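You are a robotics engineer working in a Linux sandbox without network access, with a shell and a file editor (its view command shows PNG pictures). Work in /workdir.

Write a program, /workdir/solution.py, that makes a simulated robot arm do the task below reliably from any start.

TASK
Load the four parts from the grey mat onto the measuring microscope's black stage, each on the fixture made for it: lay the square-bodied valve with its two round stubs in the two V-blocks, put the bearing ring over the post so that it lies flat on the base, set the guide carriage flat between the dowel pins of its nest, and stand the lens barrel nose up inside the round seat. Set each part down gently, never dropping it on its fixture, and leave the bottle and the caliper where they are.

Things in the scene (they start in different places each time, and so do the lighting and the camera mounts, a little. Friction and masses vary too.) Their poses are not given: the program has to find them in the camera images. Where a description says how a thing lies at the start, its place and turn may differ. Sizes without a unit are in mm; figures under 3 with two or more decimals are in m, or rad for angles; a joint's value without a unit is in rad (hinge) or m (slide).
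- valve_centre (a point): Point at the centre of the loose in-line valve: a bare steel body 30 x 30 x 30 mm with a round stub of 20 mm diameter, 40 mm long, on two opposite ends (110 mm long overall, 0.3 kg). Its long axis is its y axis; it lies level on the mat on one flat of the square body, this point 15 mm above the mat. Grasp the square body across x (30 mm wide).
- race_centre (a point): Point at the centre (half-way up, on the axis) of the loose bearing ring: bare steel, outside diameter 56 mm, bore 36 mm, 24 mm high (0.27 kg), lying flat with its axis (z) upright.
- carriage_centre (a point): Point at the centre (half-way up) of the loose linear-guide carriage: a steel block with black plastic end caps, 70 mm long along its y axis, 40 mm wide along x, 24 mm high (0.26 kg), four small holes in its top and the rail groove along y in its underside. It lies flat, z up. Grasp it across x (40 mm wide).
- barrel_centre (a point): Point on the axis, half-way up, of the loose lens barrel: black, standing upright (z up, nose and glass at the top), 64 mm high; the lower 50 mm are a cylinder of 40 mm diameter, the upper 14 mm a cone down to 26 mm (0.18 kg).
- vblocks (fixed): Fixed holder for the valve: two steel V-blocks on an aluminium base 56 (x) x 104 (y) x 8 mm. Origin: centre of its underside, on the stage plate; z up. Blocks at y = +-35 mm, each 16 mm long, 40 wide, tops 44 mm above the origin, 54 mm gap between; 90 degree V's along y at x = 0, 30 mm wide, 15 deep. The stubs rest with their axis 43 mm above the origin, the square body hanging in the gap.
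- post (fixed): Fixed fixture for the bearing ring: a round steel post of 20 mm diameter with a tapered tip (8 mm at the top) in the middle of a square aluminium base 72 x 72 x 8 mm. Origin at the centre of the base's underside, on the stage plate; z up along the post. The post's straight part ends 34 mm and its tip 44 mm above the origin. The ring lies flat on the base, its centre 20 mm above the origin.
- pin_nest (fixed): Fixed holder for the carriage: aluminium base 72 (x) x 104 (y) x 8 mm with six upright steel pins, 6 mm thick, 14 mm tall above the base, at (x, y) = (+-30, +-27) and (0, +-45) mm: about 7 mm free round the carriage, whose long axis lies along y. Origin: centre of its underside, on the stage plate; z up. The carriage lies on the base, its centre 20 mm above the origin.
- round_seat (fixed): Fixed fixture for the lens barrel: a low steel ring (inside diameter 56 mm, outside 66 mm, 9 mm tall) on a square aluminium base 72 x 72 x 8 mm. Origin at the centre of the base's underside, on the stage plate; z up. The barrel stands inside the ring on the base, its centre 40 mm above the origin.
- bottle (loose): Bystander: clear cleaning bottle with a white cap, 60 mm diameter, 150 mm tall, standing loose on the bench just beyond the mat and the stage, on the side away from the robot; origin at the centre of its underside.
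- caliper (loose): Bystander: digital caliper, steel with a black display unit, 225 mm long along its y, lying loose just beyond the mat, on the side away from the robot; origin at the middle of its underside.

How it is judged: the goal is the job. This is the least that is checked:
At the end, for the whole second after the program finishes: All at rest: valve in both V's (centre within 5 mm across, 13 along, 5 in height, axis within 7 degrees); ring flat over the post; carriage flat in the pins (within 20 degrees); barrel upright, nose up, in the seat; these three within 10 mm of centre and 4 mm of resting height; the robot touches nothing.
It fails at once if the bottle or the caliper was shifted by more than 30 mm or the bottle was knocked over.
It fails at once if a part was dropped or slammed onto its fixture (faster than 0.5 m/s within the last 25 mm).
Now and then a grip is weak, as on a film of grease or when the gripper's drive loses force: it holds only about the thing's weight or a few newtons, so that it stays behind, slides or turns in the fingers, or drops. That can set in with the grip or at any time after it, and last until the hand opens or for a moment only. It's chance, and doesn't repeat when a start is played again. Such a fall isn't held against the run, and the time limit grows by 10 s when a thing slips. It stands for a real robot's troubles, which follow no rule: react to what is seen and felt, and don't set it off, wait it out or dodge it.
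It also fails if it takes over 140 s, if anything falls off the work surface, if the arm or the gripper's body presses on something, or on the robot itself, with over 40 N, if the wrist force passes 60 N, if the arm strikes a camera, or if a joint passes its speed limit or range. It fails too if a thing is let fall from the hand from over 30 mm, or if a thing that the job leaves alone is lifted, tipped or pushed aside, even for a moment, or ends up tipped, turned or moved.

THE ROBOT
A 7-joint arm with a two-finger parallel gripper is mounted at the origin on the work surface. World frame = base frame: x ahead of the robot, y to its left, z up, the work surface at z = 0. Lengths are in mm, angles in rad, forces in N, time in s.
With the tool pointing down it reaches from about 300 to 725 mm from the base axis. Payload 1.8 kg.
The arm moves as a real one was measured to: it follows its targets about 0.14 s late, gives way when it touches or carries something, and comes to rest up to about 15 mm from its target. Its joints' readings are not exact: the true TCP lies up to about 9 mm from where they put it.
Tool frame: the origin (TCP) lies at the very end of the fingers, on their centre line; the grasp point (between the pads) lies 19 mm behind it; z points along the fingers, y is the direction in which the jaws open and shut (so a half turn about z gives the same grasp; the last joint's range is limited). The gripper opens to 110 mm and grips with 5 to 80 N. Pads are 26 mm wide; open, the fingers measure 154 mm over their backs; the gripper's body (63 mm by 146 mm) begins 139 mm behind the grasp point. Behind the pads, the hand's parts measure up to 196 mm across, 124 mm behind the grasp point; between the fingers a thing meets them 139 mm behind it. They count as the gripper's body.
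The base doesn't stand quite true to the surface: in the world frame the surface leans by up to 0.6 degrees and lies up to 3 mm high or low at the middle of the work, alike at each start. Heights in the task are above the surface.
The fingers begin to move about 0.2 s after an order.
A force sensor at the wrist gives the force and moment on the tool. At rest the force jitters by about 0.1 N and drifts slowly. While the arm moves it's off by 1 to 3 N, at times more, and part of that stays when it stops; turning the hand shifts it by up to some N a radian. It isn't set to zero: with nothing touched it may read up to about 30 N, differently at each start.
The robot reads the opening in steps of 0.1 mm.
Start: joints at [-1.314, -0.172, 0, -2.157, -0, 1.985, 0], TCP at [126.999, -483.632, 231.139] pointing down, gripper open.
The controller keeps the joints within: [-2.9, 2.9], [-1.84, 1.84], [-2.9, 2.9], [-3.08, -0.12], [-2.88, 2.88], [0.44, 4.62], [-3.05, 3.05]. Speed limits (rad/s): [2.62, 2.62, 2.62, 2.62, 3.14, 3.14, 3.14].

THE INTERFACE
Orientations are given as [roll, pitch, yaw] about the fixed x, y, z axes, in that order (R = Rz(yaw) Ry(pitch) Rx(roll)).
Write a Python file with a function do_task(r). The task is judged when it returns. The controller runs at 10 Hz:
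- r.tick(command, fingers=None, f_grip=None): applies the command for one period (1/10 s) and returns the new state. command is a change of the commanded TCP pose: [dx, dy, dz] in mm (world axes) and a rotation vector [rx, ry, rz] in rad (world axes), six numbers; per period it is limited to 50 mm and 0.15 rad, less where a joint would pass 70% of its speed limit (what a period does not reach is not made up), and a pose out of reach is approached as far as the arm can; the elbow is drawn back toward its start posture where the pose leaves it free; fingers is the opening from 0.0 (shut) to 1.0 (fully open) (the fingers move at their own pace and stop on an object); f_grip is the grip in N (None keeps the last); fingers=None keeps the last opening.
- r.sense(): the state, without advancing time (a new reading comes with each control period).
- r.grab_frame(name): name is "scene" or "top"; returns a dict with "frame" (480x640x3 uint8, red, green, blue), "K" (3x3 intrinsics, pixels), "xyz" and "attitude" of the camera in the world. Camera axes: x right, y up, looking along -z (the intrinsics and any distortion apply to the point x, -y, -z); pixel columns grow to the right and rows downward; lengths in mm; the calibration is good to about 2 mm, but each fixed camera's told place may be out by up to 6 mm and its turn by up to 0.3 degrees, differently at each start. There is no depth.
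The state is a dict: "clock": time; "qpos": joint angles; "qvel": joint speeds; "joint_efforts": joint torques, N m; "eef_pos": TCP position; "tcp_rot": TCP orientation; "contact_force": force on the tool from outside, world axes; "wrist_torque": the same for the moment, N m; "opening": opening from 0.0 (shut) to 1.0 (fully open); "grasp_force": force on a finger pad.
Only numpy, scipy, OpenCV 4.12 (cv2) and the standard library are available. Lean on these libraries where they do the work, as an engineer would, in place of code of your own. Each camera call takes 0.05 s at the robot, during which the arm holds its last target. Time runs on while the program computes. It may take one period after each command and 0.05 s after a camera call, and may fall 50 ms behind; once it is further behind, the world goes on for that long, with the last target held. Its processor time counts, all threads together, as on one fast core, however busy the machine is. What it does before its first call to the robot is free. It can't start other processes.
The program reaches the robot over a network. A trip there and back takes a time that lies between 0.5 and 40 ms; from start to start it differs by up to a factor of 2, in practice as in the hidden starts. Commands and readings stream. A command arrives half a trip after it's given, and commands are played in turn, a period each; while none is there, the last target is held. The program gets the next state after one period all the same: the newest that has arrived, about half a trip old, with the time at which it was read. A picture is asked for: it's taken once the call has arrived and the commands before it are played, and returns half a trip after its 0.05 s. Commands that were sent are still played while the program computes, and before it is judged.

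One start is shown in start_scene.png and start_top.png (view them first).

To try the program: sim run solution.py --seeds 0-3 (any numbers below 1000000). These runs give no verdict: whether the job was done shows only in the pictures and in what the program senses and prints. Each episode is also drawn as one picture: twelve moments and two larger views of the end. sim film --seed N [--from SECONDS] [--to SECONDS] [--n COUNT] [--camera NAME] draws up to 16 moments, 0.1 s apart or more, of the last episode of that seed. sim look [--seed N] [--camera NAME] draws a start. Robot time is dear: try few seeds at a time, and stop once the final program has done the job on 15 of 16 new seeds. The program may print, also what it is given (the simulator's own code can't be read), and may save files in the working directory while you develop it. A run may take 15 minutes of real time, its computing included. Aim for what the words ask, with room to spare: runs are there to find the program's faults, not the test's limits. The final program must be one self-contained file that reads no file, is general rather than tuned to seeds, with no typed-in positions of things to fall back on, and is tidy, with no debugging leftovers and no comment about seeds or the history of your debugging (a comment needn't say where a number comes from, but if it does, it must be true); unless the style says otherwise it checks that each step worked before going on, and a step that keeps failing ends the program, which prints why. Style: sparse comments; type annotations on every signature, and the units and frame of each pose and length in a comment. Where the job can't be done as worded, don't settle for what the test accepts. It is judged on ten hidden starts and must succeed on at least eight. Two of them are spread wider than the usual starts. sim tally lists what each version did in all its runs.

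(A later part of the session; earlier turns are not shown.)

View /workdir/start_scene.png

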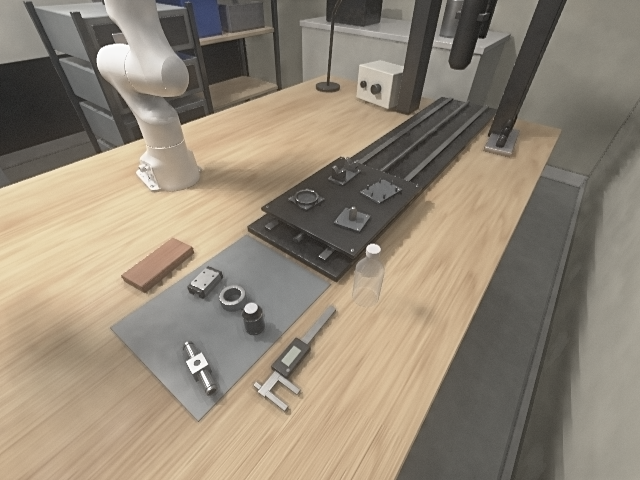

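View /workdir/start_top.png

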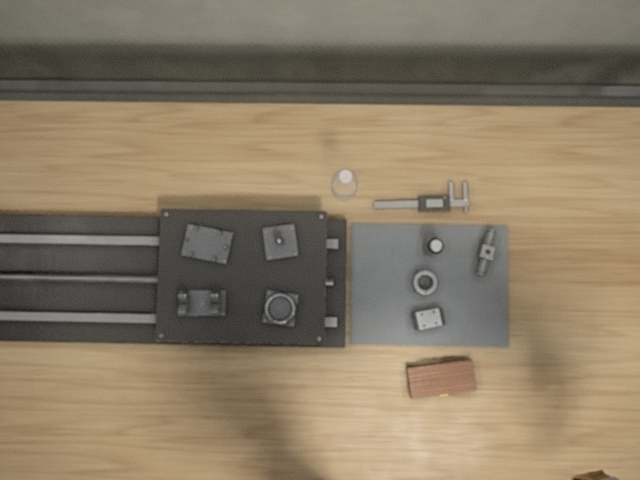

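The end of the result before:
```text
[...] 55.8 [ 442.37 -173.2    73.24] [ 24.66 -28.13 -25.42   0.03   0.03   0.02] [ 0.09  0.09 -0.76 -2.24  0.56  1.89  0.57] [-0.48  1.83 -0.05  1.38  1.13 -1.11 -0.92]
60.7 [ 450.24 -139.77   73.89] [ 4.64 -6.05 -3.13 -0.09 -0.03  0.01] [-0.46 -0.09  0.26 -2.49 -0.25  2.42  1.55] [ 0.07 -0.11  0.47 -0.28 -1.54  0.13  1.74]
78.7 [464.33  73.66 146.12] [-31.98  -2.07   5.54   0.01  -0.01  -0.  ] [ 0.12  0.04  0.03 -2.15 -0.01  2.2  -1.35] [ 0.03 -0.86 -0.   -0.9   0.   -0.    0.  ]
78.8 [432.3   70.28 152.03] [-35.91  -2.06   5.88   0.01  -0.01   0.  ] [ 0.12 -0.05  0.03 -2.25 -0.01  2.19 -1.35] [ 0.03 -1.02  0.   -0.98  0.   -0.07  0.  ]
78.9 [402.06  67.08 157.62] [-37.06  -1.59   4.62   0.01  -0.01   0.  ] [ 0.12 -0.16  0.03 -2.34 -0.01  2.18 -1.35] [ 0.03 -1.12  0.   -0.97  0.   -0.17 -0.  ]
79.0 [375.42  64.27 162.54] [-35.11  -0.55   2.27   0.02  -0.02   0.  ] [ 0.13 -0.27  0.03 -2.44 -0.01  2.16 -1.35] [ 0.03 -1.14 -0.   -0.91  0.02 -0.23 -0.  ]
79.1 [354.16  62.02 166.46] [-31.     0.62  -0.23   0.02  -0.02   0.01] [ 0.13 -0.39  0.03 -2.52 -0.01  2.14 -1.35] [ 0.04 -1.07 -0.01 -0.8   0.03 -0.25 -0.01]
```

```bash
cd /workdir; python3 - <<'E'
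import pickle,numpy as np,glob
np.set_printoptions(suppress=True,precision=2,linewidth=200)
for f in sorted(glob.glob('logs/*.pkl')):
    if '52861' in f: continue
    T=[l for l in pickle.load(open(f,'rb')) if l[0]=='t']
    z=np.array([t[2] for t in T]); F=np.array([t[1]['contact_force'][2] for t in T]); zz=np.array([t[1]['eef_pos'][2] for t in T])
    d=np.diff(z,axis=0); feel=np.isclose(d[:,2],-2.2); fast=(d[:,2]<-.3)&~feel&(np.abs(d[:,:2]).max(1)<.01)
    out=[]
    for m,cut in((feel,4),(fast,0)):
        st=np.flatnonzero(m[1:]&~m[:-1])+1; w=[]
        for a in st:
            b=a
            while b<len(m) and m[b]: b+=1
            if b-a>cut+2:
                seg=np.arange(a+1,b+1); seg=seg[zz[seg]>zz[b]+1.5] if cut else seg
                if len(seg): w.append((F[seg]-F[a-3:a+1].mean()).max())
        out.append(np.sort(w)[-3:])
    print(f,out)
E
```

```bash
cd /workdir; sed -n '1,60p;200,1000p' solution.py
```

```text
logs/49123_0.pkl [array([0.99, 1.21, 1.27]), array([1.67, 1.87, 2.3 ])]
logs/49435_0.pkl [array([0.9 , 1.06, 1.51]), array([1.95, 2.24, 3.  ])]
logs/49539_0.pkl [array([0.79, 0.85, 0.97]), array([1.61, 1.76, 2.35])]
logs/50127_0.pkl [array([1.27, 1.36, 5.3 ]), array([ 1.96, 11.13, 16.09])]
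logs/50435_0.pkl [array([0.53, 0.94, 1.5 ]), array([1.52, 1.71, 1.91])]
logs/50470_0.pkl [array([0.86, 0.93, 1.37]), array([1.48, 1.5 , 1.75])]
logs/50576_0.pkl [array([0.59, 0.61, 0.97]), array([1.22, 1.39, 1.91])]
logs/51196_0.pkl [array([0.49, 0.7 , 0.71]), array([1.73, 1.96, 1.96])]
logs/51397_0.pkl [array([1.15, 1.26, 1.3 ]), array([2.18, 2.22, 2.26])]
logs/51878_0.pkl [array([0.71, 0.77, 1.15]), array([1.54, 1.82, 1.94])]
logs/52552_0.pkl [array([0.93, 1.16, 1.25]), array([1.26, 1.62, 1.72])]
logs/52633_0.pkl [array([0.99, 1.  , 1.11]), array([1.2 , 1.71, 2.05])]
logs/53111_0.pkl [array([1.  , 1.04, 1.14]), array([1.28, 1.44, 1.77])]
logs/53150_0.pkl [array([0.85, 0.85, 1.22]), array([1.65, 1.69, 2.76])]
```

```text
"""Load four parts from the mat onto their fixtures on the microscope stage.

Things are found by fitting edge models to both cameras. The arm's readings are tied to the
cameras by touching the mat and the stage and by watching the fingers. Each part is lowered until
it is felt to rest, and is then checked in the pictures.

Lengths are in mm, angles in rad, forces in N. "Bench frame" is the world frame as the registered
cameras see it, with the bench at z = 0. "Tool frame" has its origin at the TCP.
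"""
from collections import deque
from collections.abc import Callable, Iterator, Sequence
from copy import copy
from dataclasses import dataclass
from typing import Any

import cv2
import numpy as np
from scipy.optimize import least_squares, minimize
from scipy.spatial import ConvexHull
from scipy.spatial.transform import Rotation

cv2.setNumThreads(1)
Array = np.ndarray

UP = np.array([0.0, 0.0, 1.0])
MAT_TOP = 2.0  # mm above the bench
STAGE_TOP = 62.5  # mm above the bench, before the cameras refine it
FULL_OPENING = 110.0  # mm
GRIP = 30.0  # N
SQUEEZE = 3.0  # mm by which the opening reads short of a gripped part's width
DROOP = 0.017  # rad by which the fingers lean toward the base, unknown to the joints
HEADROOM = 22.0  # mm kept above whatever is passed over
MAX_TRIES = 7


class Failure(Exception):
    """The job cannot go on."""


class Setback(Exception):
    """A step went wrong and may be tried again after a fresh look."""


class WeakGrip(Exception):
    """The pads have lost their force while the part is still between them."""


# ---------------------------------------------------------------- geometry

@dataclass(frozen=True)
class Pose:
    p: Array  # mm; bench frame unless said otherwise
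    R: Array  # 3 x 3, the body's axes in that frame

    def apply(self, points: Array) -> Array:
        return points @ self.R.T + self.p

    def inverse(self) -> "Pose":
        return Pose(-self.p @ self.R, self.R.T)


QUARTER = np.pi / 2
PINS = [(x, y, 0) for x in (-30, 30) for y in (-27, 27)] + [(0, 45, 0), (0, -45, 0)]
V_HALF = [(0, 8), (20, 8), (20, 44), (15, 44), (0, 29)]  # x, z

RING = Part(
    "ring", Shape([rod(28, -12, 12), rod(18, 12, 12.1)]),
    Shape([box(72, 72, 0, 8), lathe([(10, 8), (10, 34), (4, 44)], 16)]),
    90, True, 8, 20, 36, (9, 9), ((QUARTER, 0, 0),))
VALVE = Part(
    "valve", Shape([box(30, 30, -15, 15), rod(10, -55, 55) @ turn([QUARTER, 0, 0]),
                    rod(5, 15, 15.1, 16)]),
    Shape([box(56, 104, 0, 8)] + [np.array([[side * x, y + dy, z] for x, z in V_HALF
                                            for dy in (-8, 8)], float)
                                  for side in (-1, 1) for y in (-35, 35)]),
    180, False, 11, 43, 16, (4, 12))
CARRIAGE = Part(
    "carriage", Shape([box(40, 52, -1, 12), box(39.4, 70, -1, 11.6)]
                      + [box(12, 52, -12, -1) + [x, 0, 0] for x in (-14, 14)]
                      + [box(11.4, 70, -11.6, -1) + [x, 0, 0] for x in (-14, 14)]
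                      + [rod(2.5, 12, 12.1, 8) + [x, y, 0] for x in (-13, 13) for y in (-14, 14)]),
    Shape([box(72, 104, 0, 8)] + [rod(3, 8, 22, 12) + pin for pin in PINS]),
    180, False, 8, 20, 14, (8, 8), ((0, QUARTER, 0), (0, -QUARTER, 0), (0, np.pi, 0)))
BARREL = Part(
    "barrel", Shape([lathe([(20, -32), (20, 18), (13, 32)])]),
    Shape([box(72, 72, 0, 8), rod(33, 8, 17), rod(28, 17, 17.1)]),
    90, True, 16, 40, 9, (9, 9), ((QUARTER, 0, 0), (-QUARTER, 0, 0)))
PARTS = (RING, VALVE, CARRIAGE, BARREL)


def underside(part: Part, R: Array) -> float:
    """How far (mm) the part, so turned, reaches below its centre."""
    return float(-(part.shape.corners @ R[2]).min())


# ---------------------------------------------------------------- vision

class View:
    """A picture, reduced to the strength and doubled angle of its edges, and its camera."""

    def __init__(self, robot: Any, name: str, pose: Pose | None = None, frames: int = 1) -> None:
        shots = [robot.grab_frame(name) for _ in range(frames)]
        self.K = np.asarray(shots[0]["K"], float)
        axes = Rotation.from_euler("xyz", shots[0]["attitude"]).as_matrix() * [1, -1, -1]
        self.pose = pose or Pose(np.asarray(shots[0]["xyz"], float), axes)
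        image = np.mean([shot["frame"] for shot in shots], axis=0, dtype=np.float32)
        image = cv2.GaussianBlur(cv2.log(image + 40), (0, 0), 0.6)
        gx, gy = (cv2.Scharr(image, -1, *order, scale=1 / 32) for order in ((1, 0), (0, 1)))
        grey = np.full((1, 3), 1 / 3)
        c, s = cv2.transform(gx * gx - gy * gy, grey), cv2.transform(2 * gx * gy, grey)
        strength = np.sqrt(cv2.magnitude(c, s)) + 1e-6
        self.edges = cv2.merge([c, s]) / (strength * (strength + 0.06))[..., None]

    def project(self, points: Array) -> Array:
        h = (points - self.pose.p) @ self.pose.R @ self.K.T
        return h[..., :2] / h[..., 2:]

    def lift(self, pixel: Array, z: float) -> Array:
        """The point at height z (mm, bench frame) that a pixel shows."""
        ray = self.pose.R @ np.linalg.solve(self.K, np.r_[pixel, 1.0])
        return self.pose.p + ray * (z - self.pose.p[2]) / ray[2]


class Outline:
    """The edges that a shape near a given pose shows in a view."""

    def __init__(self, shape: Shape, pose: Pose, view: View, covers: Sequence[Body] = ()) -> None:
        index = shape.visible(pose.inverse().apply(view.pose.p))
        for cover, at in covers:
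            hidden = cover.hides((at.inverse() @ pose).apply(shape.points[index]),
                                 at.inverse().apply(view.pose.p))
            if not hidden.all():
                index = index[~hidden]
        self.view, self.pose, self.points = view, pose, shape.points[index]
        self.pixels = view.project(pose.apply(self.points))
        du, dv = (view.project(pose.apply(self.points + shape.steps[index])) - self.pixels).T
        length = np.hypot(du, dv) + 1e-6
        self.weights = np.c_[dv * dv - du * du, -2 * du * dv] / (length * length.sum())[:, None]

    def score(self, pose: Pose) -> float:
        pixels = self.view.project(pose.apply(self.points)).astype(np.float32)
        seen = cv2.remap(self.view.edges, pixels[None], None, cv2.INTER_CUBIC)[0]
        return float((seen * self.weights).sum())

    def sweep(self, reach: int | Array) -> tuple[float, Pose]:
        """Slide the outline by up to `reach` pixels, at the same height, to where it fits best."""
        reach = np.broadcast_to(reach, 2).astype(int)
        cells = np.round(self.pixels).astype(int)
        corner, size = cells.min(0), np.ptp(cells, axis=0) + 1
        template = np.zeros((size[1], size[0], 2), np.float32)
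        np.add.at(template, tuple((cells - corner).T[::-1]), self.weights)
        window = cv2.warpAffine(self.view.edges, np.c_[np.eye(2), reach - corner],
                                tuple(size + 2 * reach), flags=cv2.INTER_NEAREST)
        _, score, _, at = cv2.minMaxLoc(cv2.matchTemplate(window, template, cv2.TM_CCORR))
        pixel = self.view.project(self.pose.p) + at - reach
        return score, Pose(self.view.lift(pixel, self.pose.p[2]), self.pose.R)


Fit = tuple[float, Pose]
SLIDING, PLANAR, FREE = np.eye(6)[:2], np.eye(6)[[0, 1, 5]], np.eye(6)


def best(fits: Sequence[Fit]) -> Fit:
    return max(fits, key=lambda fit: fit[0])


def refine(shape: Shape, pose: Pose, views: Sequence[View], freedom: Array = PLANAR,
           covers: Sequence[Body] = ()) -> Fit:
    """Climb to the best fit along the rows of `freedom` (shift and turn, bench frame)."""
    outlines = [Outline(shape, pose, view, covers) for view in views]

    def moved(x: Array) -> Pose:
        twist = x @ freedom
        return Pose(pose.p + twist[:3], turn(twist[3:] / 35) @ pose.R)

    def cost(x: Array) -> float:
        trial = moved(x)
        return -sum(outline.score(trial) for outline in outlines) / len(outlines)

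    simplex = np.vstack([np.zeros(len(freedom)), 1.5 * np.eye(len(freedom))])
    result = minimize(cost, simplex[0], method="Nelder-Mead",
                      options={"initial_simplex": simplex, "xatol": 0.15, "fatol": 1e-3})
    return -result.fun, moved(result.x)


def search(shape: Shape, turns: Sequence[Array], centre: Array, half: Sequence[float], view: View,
           avoid: Sequence[Array] = (), keep: int = 4, tile: float = 150) -> list[Pose]:
    """The best distinct poses within `half` of `centre`, clear of `avoid` (mm, bench frame)."""
    counts = np.ceil(2 * np.array(half) / tile).astype(int)
    size = 2 * np.array(half) / counts
    fits = []
    for cell in np.ndindex(*counts):
        middle = centre + np.r_[(np.array(cell) + 0.5) * size - half, 0]
        reach = np.ptp(view.project(middle + box(*size, 0, 0)), axis=0) / 2 + 1
        fits += [Outline(shape, Pose(middle, R), view).sweep(reach) for R in turns]
    found: list[Pose] = []
    for _, pose in sorted(fits, key=lambda fit: -fit[0]):
        if (all(np.linalg.norm((pose.p - point)[:2]) > 40 for point in avoid)
                and all(np.abs(pose.apply(shape.corners) - other.apply(shape.corners)).max() > 7
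                        for other in found)):
            found.append(pose)
            if len(found) == keep:
                break
    return found


class Scene:
    """What the cameras know: every pose is in the bench frame (mm)."""

    def __init__(self, robot: Any) -> None:
        self.robot = robot
        self.top, self.side = View(robot, "top", frames=2), View(robot, "scene", frames=2)
        self.first_views = self.top, self.side
        self.parts: dict[Part, Pose] = {}
        self.fixtures: dict[Part, Pose] = {}
        self.clarity: dict[Part, float] = {}  # how well each part's outline fitted at first
        self.last_score: dict[Part, float] = {}

        below = self.top.lift(self.top.K[:2, 2], STAGE_TOP)
        self.stage = self.find("stage", STAGE_SCREWS, [turn(UP * a) for a in (-0.01, 0, 0.01)],
                               below, (250, 450), [self.top])
        self.mat = self.find("mat", MAT, [self.stage.R], np.r_[self.stage.p[:2] - [0, 475], MAT_TOP],
                             (60, 170), [self.top])
        self.find_all([self.top])
        self.register()
        self.find_all([self.top, self.side])
        self.bottle = self.find("bottle", BOTTLE, [np.eye(3)], self.mat.apply(np.array([270, 200, -MAT_TOP])),
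                                (130, 250), [self.top, self.side], floor=0.1)
        for part, pose in self.parts.items():
            self.clarity[part] = self.last_score[part] = refine(part.shape, pose, [self.top, self.side])[0]

    def find(self, name: str, shape: Shape, turns: Sequence[Array], centre: Array,
             half: Sequence[float], views: Sequence[View], avoid: Sequence[Array] = (),
             floor: float = 0.15) -> Pose:
        freedom = PLANAR if len(turns) > 1 or shape is MAT else SLIDING
        fits = [refine(shape, pose, views, freedom)
                for pose in search(shape, turns, centre, half, self.top, avoid)]
        if not fits or best(fits)[0] < floor:
            raise Failure(f"cannot find the {name}")
        return best(fits)[1]

    def find_all(self, views: Sequence[View]) -> None:
        """Find the parts and the fixtures, the most distinct ones first."""
        taken: list[Array] = []
        for part in PARTS:
            centre = self.mat.p + UP * underside(part, np.eye(3))
            self.parts[part] = self.find(part.name, part.shape, yaws(1 if part.round else 180, 6),
                                         centre, (140, 185), views, taken)
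            taken.append(self.parts[part].p)
        for part in (BARREL, RING, CARRIAGE, VALVE):
            self.fixtures[part] = self.find(f"{part.name}'s fixture", part.fixture,
                                            yaws(part.fixture_symmetry, 6), self.stage.p,
                                            (115, 145), views, taken)
            taken.append(self.fixtures[part].p)

    def register(self) -> None:
        """Correct both cameras' poses, and the stage's height, until the two views agree."""
        top, side = self.top, self.side
        told = top.pose, side.pose
        marks = []
        for shape, pose, on_stage in ([(p.shape, self.parts[p], 0) for p in PARTS]
                                      + [(p.fixture, self.fixtures[p], 1) for p in PARTS]):
            _, seen = refine(shape, Outline(shape, pose, side).sweep(11)[1], [side], SLIDING)
            marks.append((top.project(pose.p), side.project(seen.p), pose.p[2], on_stage))
        # Spreads of each camera's place and turn, the bench's height and lean, the stage's height.
        spread = np.r_[np.tile(np.repeat([3.5, 0.003], 3), 2), 2, 0.005, 0.005, 1]

        def residuals(x: Array) -> Array:
            e = x * spread
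            lean = turn([e[13], e[14], 0])
            bench = Pose(self.mat.p - lean @ self.mat.p + e[12] * UP, lean)
            top.pose = bench @ Pose(told[0].p + e[0:3], turn(e[3:6]) @ told[0].R)
            side.pose = bench @ Pose(told[1].p + e[6:9], turn(e[9:12]) @ told[1].R)
            misses = [side.project(top.lift(a, z + e[15] * on_stage)) - b for a, b, z, on_stage in marks]
            return np.r_[np.ravel(misses) / 0.4, x]

        pixels = top.project(self.mat.p), top.project(self.stage.p)
        x = least_squares(residuals, np.zeros(len(spread)), loss="soft_l1").x
        if np.median(np.abs(residuals(x)[:-len(x)])) > 3:
            raise Failure("the two cameras disagree about the scene")
        self.mat = Pose(top.lift(pixels[0], MAT_TOP), self.mat.R)
        self.stage = Pose(top.lift(pixels[1], STAGE_TOP + x[15] * spread[15]), self.stage.R)

    def seat(self, part: Part) -> Pose:
        return self.fixtures[part].raised(part.rest)

    def seated(self, part: Part) -> bool:
        off = self.seat(part).inverse() @ self.parts[part]
        aligned = off.R[2, 2] > np.cos(0.17)
        if part is VALVE:
            aligned = abs(off.R[1, 1]) > np.cos(0.1)
        elif part is CARRIAGE:
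            aligned = aligned and abs(off.R[1, 1]) > np.cos(0.3)
        return bool(aligned and abs(off.p[2]) < 4 and (np.abs(off.p[:2]) < part.play).all())

    def obstacles(self, but: Part | None = None) -> list[Body]:
        return ([(STAGE, self.stage), (BOTTLE, self.bottle)]
                + [(shape, self.mat) for shape in SURROUNDS]
                + [(part.fixture, pose) for part, pose in self.fixtures.items()]
                + [(part.shape, pose) for part, pose in self.parts.items() if part is not but])

    def free_spot(self, but: Part) -> Array:
        """A roomy point on the mat (mm, bench frame), near enough for the hand to lean there."""
        grid = self.mat.apply(np.array([[x, y, 0] for x in range(-80, 81, 20)
                                        for y in range(-120, 81, 20)], float))
        others = [(part.shape, pose) for part, pose in self.parts.items() if part is not but]
        return max(grid[np.hypot(grid[:, 0], grid[:, 1]) < 590],
< truncated lines 308-540 >
...rn at


# ---------------------------------------------------------------- planning

def skyline(start: Array, end: Array, radius: float, hang: float, obstacles: Sequence[Body]) -> Array:
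    """Low way over the obstacles for a load `radius` wide that hangs `hang` below the TCP (mm)."""
    shares = np.linspace(0, 1, 25)
    line = start[:2] + np.outer(shares, (end - start)[:2])
    heights = np.full(len(shares), MAT_TOP)
    for shape, pose in obstacles:
        corners = pose.apply(shape.corners)
        footprint = cv2.convexHull(corners[:, :2].astype(np.float32))
        near = [cv2.pointPolygonTest(footprint, tuple(point), True) > -radius for point in line]
        heights[near] = np.maximum(heights[near], corners[:, 2].max())
    heights += HEADROOM + hang
    heights[[0, -1]] = np.maximum(heights[[0, -1]], [start[2], end[2]])
    hull = ConvexHull(np.c_[np.r_[shares, 0, 1], np.r_[heights, -1, -1]]).vertices
    return np.c_[line, heights][np.sort(hull[hull < len(shares)])]


@dataclass(frozen=True)
class Plan:
    part: Part
    grasp: Pose  # the TCP in the part's frame, mm
    width: float  # mm between the pads when gripping
    gap: float  # mm of opening on the way down
    target: Pose  # where the part is to go: mm, bench frame
    on_fixture: bool
    room: float  # mm around the hand as it grips
    merit: float


def within_reach(tool: Pose) -> bool:
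    wrist = np.hypot(*(tool.p - 360 * tool.R[:, 2])[:2])
    if tool.R[2, 2] < -0.95:
        return abs(wrist_twist(tool)) < 2.4
    return abs(wrist_twist(tool)) < 2.0 and 380 < wrist < 660


def choose(scene: Scene, part: Part, hand: Pose, grasps: Sequence[Pose], targets: Sequence[Pose],
           on_fixture: bool) -> Plan | None:
    """The grasp (part's frame) and target (bench frame) with the most room and little turning."""
    pose, obstacles = scene.parts[part], scene.obstacles(part)
    at_pick = [body for body in obstacles if clearance(pose.p[None], [body]) < 250]
    at_place = [body for body in obstacles if body[0] not in (STAGE, part.fixture) or not on_fixture]
    place_room: dict[tuple[float, ...], float] = {}
    plans = []
    for grasp in grasps:
        pick = pose @ grasp
        if not within_reach(pick):
            continue
        width = float(np.ptp(part.shape.corners @ grasp.R[:, 1]))
        hands = {margin: hand_points(width + 2 * margin) for margin in (5, 8, 12)}
        room, margin = max((min(clearance(pick.apply(points), at_pick), margin), margin)
                           for margin, points in hands.items())
        for target in targets:
            place = target @ grasp
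            if not within_reach(place):
                continue
            key = tuple(place.R.round(2).flat)
            if key not in place_room:
                place_room[key] = clearance(place.apply(hands[8]), at_place)
            turning = np.abs(np.diff([wrist_twist(tool) for tool in (hand, pick, place)])).sum()
            edge_on = sum(abs(tool.R[:2, 1] @ unit((tool.p - scene.side.pose.p)[:2]))
                          for tool in (pick, place))
            lean = 2 + pick.R[2, 2] + place.R[2, 2]
            merit = room + min(place_room[key], 8) - 0.5 * turning - 1.5 * edge_on - 10 * lean
            plans.append(Plan(part, grasp, width, width + 2 * margin, target, on_fixture, room, merit))
    return max(plans, key=lambda plan: plan.merit, default=None)


def plan_move(scene: Scene, part: Part, hand: Pose) -> Plan | None:
    """Plan to load the part or, if it has fallen over, to turn it back up on the mat."""
    pose, seat = scene.parts[part], scene.seat(part)
    if not 290 < np.hypot(*pose.p[:2]) < 760:
        return None
    tilt = np.arccos(np.clip(pose.R[2, 2], -1, 1))
    if tilt < 0.8:
        grasps = [Pose(-part.reach * UP, tool_axes(spin[:, 0], -UP))
                  for spin in yaws(360, 15 if part.round else 180)]
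        targets = [Pose(seat.p, seat.R @ spin) for spin in yaws(360, 30 if part.round else 180)]
        return choose(scene, part, hand, grasps, targets, True)

    spot = scene.free_spot(part)
    axis = unit(np.cross(pose.R[:, 2], UP) if tilt < 2.5 else pose.R[:, 1] * [1, 1, 0])

    def roll(angle: float, jaws: Sequence[Array], spins: Sequence[Array]) -> Plan | None:
        """Lean one way to grip and the other to let go, so that the part turns by `angle`."""
        turned = turn(axis * angle) @ pose.R
        low = min(underside(part, pose.R), underside(part, turned))
        reach = min((low - 4 - 13 * np.sin(angle / 2)) / np.cos(angle / 2), 14)
        down = turn(-axis * angle / 2) @ -UP
        grasps = [pose.inverse() @ Pose(pose.p + reach * down, tool_axes(sign * jaw, down))
                  for jaw in jaws for sign in (1, -1)]
        targets = [Pose(spot + underside(part, turned) * UP, spin @ turned) for spin in spins]
        return choose(scene, part, hand, grasps, targets, False)

    plan = roll(min(tilt, QUARTER), [axis], yaws(360, 30))
    if plan is not None and plan.room > 2:
        return plan
    # No room to lean there: first lay it in the open, to be rolled about a line from the base.
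    heading = np.arctan2(spot[1], spot[0]) - np.arctan2(axis[1], axis[0])
    return roll(0, [axis] if part.round else [axis, np.cross(axis, UP)],
                [turn(UP * (heading + flip)) for flip in (0, np.pi)])


# ---------------------------------------------------------------- the job

class Job:
    def __init__(self, robot: Any) -> None:
        self.robot = robot
        self.arm = Arm(robot)
        self.scene = Scene(robot)

    def say(self, text: str) -> None:
        print(f"{self.arm.state['clock']:6.1f} s  {text}")

    def travel(self, target: Pose, load: Part | None = None, hang: float = 0.0) -> None:
        """Go up, over and stop above the target; `hang` is the load's depth below the TCP (mm)."""
        way = skyline(self.arm.goal.p, target.p, 80, hang, self.scene.obstacles(load))
        self.arm.rise(way[0, 2])
        self.arm.move(way[1:], target.R, 150 if self.arm.weak else 290 if load else 380)
        self.arm.settle(Arm.ALIGN, 5)

    def sight_fingers(self, reach: int = 3, covers: Sequence[Body] = ()) -> bool:
        """Refine the hand-eye offset from the fingers' place in the scene camera."""
        arm = self.arm
        view = View(self.robot, "scene", self.scene.side.pose)
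        shape = finger_shape(arm.opening())
        _, rough = Outline(shape, arm.pose(), view, covers).sweep(reach)
        score, seen = refine(shape, rough, [view], SLIDING, covers)
        reading = arm.reading().p
        if score < 0.27 or np.linalg.norm(view.project(seen.p) - view.project(arm.pose().p)) > reach + 1:
            return False
        ray = unit(seen.p - view.pose.p)
        across = unit(np.cross(ray, UP))
        side_on = abs(across @ seen.R[:, 1]) > 0.5
        for direction, sigma in ((across, 1.2), (np.cross(across, ray), 1.2 if side_on else 4.0)):
            arm.hand_eye.observe(reading, direction, direction @ (seen.p - reading), sigma)
        return True

    def touch_off(self, surface: Pose, half: tuple[int, int]) -> None:
        """Tie the arm's readings to a bare spot within `half` of a surface's centre (mm)."""
        arm = self.arm
        jaw = unit(np.cross(surface.p - self.scene.side.pose.p, UP))
        R = min((tool_axes(sign * jaw, -UP) for sign in (1, -1)),
                key=lambda R: abs(wrist_twist(Pose(surface.p, R))))
        arm.gap = 24
        hand = hand_points(arm.gap) @ R.T
        things = [body for body in self.scene.obstacles() if body[0] is not STAGE]
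        shifts = np.stack(np.meshgrid(*(np.linspace(-h, h, 5) for h in half), 0), -1).reshape(-1, 3)
        spot = max(surface.apply(shifts), key=lambda at: min(clearance(hand + at, things), 25)
                   - 0.05 * np.linalg.norm(at - surface.p))
        self.travel(Pose(spot + 55 * UP, R))
        seen = self.sight_fingers(9)
        if not arm.approach([spot + 17 * UP]):
            raise Failure("the fingers met something on the way to a bare surface")
        arm.wait(4, Arm.FEEL)
        if arm.feel_down(np.inf, spot[2] - 20) is None:
            raise Failure("felt no surface where the cameras show one")
        arm.hand_eye.observe(arm.reading().p, UP, spot[2] - arm.reading().p[2], 0.5)
        if not (self.sight_fingers(9) or seen):
            raise Failure("cannot see the fingers in the scene camera")

    def look(self, suspect: Part | None) -> None:
        """Draw the hand in toward the base, out of both cameras' way, and find all the parts."""
        for point in ([335.0, np.clip(self.arm.goal.p[1], -60, 60), 170.0], [150.0, -380.0, 200.0]):
            yaw = np.arctan2(point[1], point[0]) - np.clip(wrist_twist(self.arm.goal), -1.5, 1.5)
            self.travel(Pose(np.array(point), turn(UP * yaw) * [1, -1, -1]))
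            missing = self.scene.update(suspect)
            if missing is None:
                return
        raise Failure(f"cannot see the {missing.name} any more")

    def pick(self, plan: Plan) -> Pose:
        """Grip the part; returns its pose in the tool frame (mm)."""
        arm, part = self.arm, plan.part
        pose = self.scene.parts[part]
        grip = pose @ plan.grasp
        hover = Pose(grip.p - 55 * grip.R[:, 2], grip.R)
        arm.gap = plan.gap
        self.travel(hover)
        self.sight_fingers()
        if arm.approach([hover.p, grip.p]):
            arm.settle(Arm.FINE, 1.5, 6)
        if np.linalg.norm(arm.pose().p - grip.p) > 8:
            raise Setback("the fingers met something on the way down")
        self.sight_fingers(covers=[(part.shape, pose)])
        arm.gap = plan.width + 2
        arm.wait(1)
        arm.set_gap(0)
        if abs(arm.opening() + SQUEEZE - plan.width) > 5:
            raise Setback(f"the fingers closed to {arm.opening():.0f} mm")
        if arm.state["grasp_force"] < GRIP / 2:
            raise Setback("the grip is weak")
        arm.held = True
        arm.goal = Pose(arm.pose().p, arm.goal.R)
        # The jaws centre the part and square it up; along the pads it stays where it lay.
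        return Pose((arm.pose().inverse() @ pose).p * [1, 0, 1], plan.grasp.R.T)

    def carry(self, part: Part, in_hand: Pose, target: Pose, height: float) -> Pose:
        """Bring the part `height` mm above the target; returns the tool's pose at the target."""
        tool = target @ in_hand.inverse()
        hang = max(underside(part, (at @ in_hand).R) - (at.R @ in_hand.p)[2] for at in (tool, self.arm.goal))
        self.travel(tool.raised(height), part, hang)
        return tool

    def release(self, plan: Plan, in_hand: Pose, target: Pose) -> None:
        lies = (self.arm.pose() @ in_hand).p
        self.scene.parts[plan.part] = Pose(np.r_[lies[:2], target.p[2]], target.R)
        self.arm.set_gap(plan.width + 16)

    def lay_down(self, plan: Plan, in_hand: Pose, target: Pose) -> None:
        """Set the part on an open surface, feeling for it early in case the part hangs low."""
        arm, tool = self.arm, target @ in_hand.inverse()
        if np.linalg.norm((tool.p - arm.goal.p)[:2]) > 20 or not np.allclose(tool.R, arm.goal.R, atol=0.1):
            self.carry(plan.part, in_hand, target, 50)
        if arm.approach([np.r_[tool.p[:2], min(tool.p[2] + 25, arm.goal.p[2])]]):
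            arm.wait(3, Arm.FEEL)
            arm.feel_down(np.inf, tool.p[2] - 10)
        self.release(plan, in_hand, target)

    def load(self, plan: Plan, in_hand: Pose) -> None:
        arm, part = self.arm, plan.part
        tool = self.carry(part, in_hand, plan.target, part.guide + 40)
        self.sight_fingers(covers=[(part.shape, arm.pose() @ in_hand)])
        if arm.approach([tool.raised(part.guide + 6).p], 70):
            arm.settle(Arm.FEEL)
            self.sight_fingers(covers=[(part.shape, arm.pose() @ in_hand)])
            height = arm.feel_down(tool.p[2] + 4, tool.p[2] - 8)
            if height is not None and height < tool.p[2] + 5:
                self.release(plan, in_hand, plan.target)
                return
        # Caught on the fixture, or shifted in the fingers: letting go here could drop it.
        spot = self.scene.free_spot(part) + underside(part, plan.target.R) * UP
        swing = np.arctan2(spot[1], spot[0]) - np.arctan2(tool.p[1], tool.p[0])
        arm.rise(tool.p[2] + part.guide + 60)
        self.lay_down(plan, in_hand, Pose(spot, turn(UP * swing) @ plan.target.R))
        raise Setback("it did not go down to its seat, so it is back on the mat")

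    def deliver(self, plan: Plan, in_hand: Pose) -> None:
        if plan.on_fixture:
            self.load(plan, in_hand)
        else:
            self.lay_down(plan, in_hand, plan.target)

    def attempt(self, plan: Plan) -> bool:
        """Carry out a plan; True if all went as it should."""
        origin = self.scene.parts[plan.part]
        try:
            in_hand = self.pick(plan)
            try:
                self.deliver(plan, in_hand)
            except WeakGrip:
                # Rather than fling it along, stop and make for the nearer place to set it down.
                back, on = (np.linalg.norm(pose.p - self.arm.goal.p) for pose in (origin, plan.target))
                if back < on:
                    self.lay_down(plan, in_hand, origin)
                    raise Setback("the grip weakened, so it is back where it was") from None
                self.deliver(plan, in_hand)
        except Setback as setback:
            self.say(f"{plan.part.name}: {setback}")
            self.arm.set_gap(plan.gap)
            return False
        return True

    def run(self) -> None:
        scene = self.scene
        self.touch_off(scene.stage, (20, 20))
        self.touch_off(scene.mat, (90, 120))
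        tries = dict.fromkeys(PARTS, 0)
        while waiting := [part for part in PARTS if not scene.seated(part)]:
            plans = [plan for part in waiting if (plan := plan_move(scene, part, self.arm.goal))]
            if not plans:
                raise Failure(f"the {waiting[0].name} lies where the hand cannot reach it")
            plan = max(plans, key=lambda plan: plan.merit - 4 * tries[plan.part])
            part = plan.part
            tries[part] += 1
            if tries[part] > MAX_TRIES:
                raise Failure(f"the {part.name} is not seated after {MAX_TRIES} tries")
            if not plan.on_fixture:
                self.say(f"{part.name}: it has fallen over; turning it on the mat")
            just_righted = not plan.on_fixture and plan.target.R[2, 2] > 0.9
            self.look(None if self.attempt(plan) and not just_righted else part)
            if scene.seated(part):
                off = np.linalg.norm((scene.parts[part].p - scene.seat(part).p)[:2])
                self.say(f"{part.name}: seated, {off:.1f} mm off centre")
        self.say("all four parts are seated")


def do_task(r: Any) -> None:
    try:
        Job(r).run()
    except Failure as failure:
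        print(f"Stopped: {failure}.")
```

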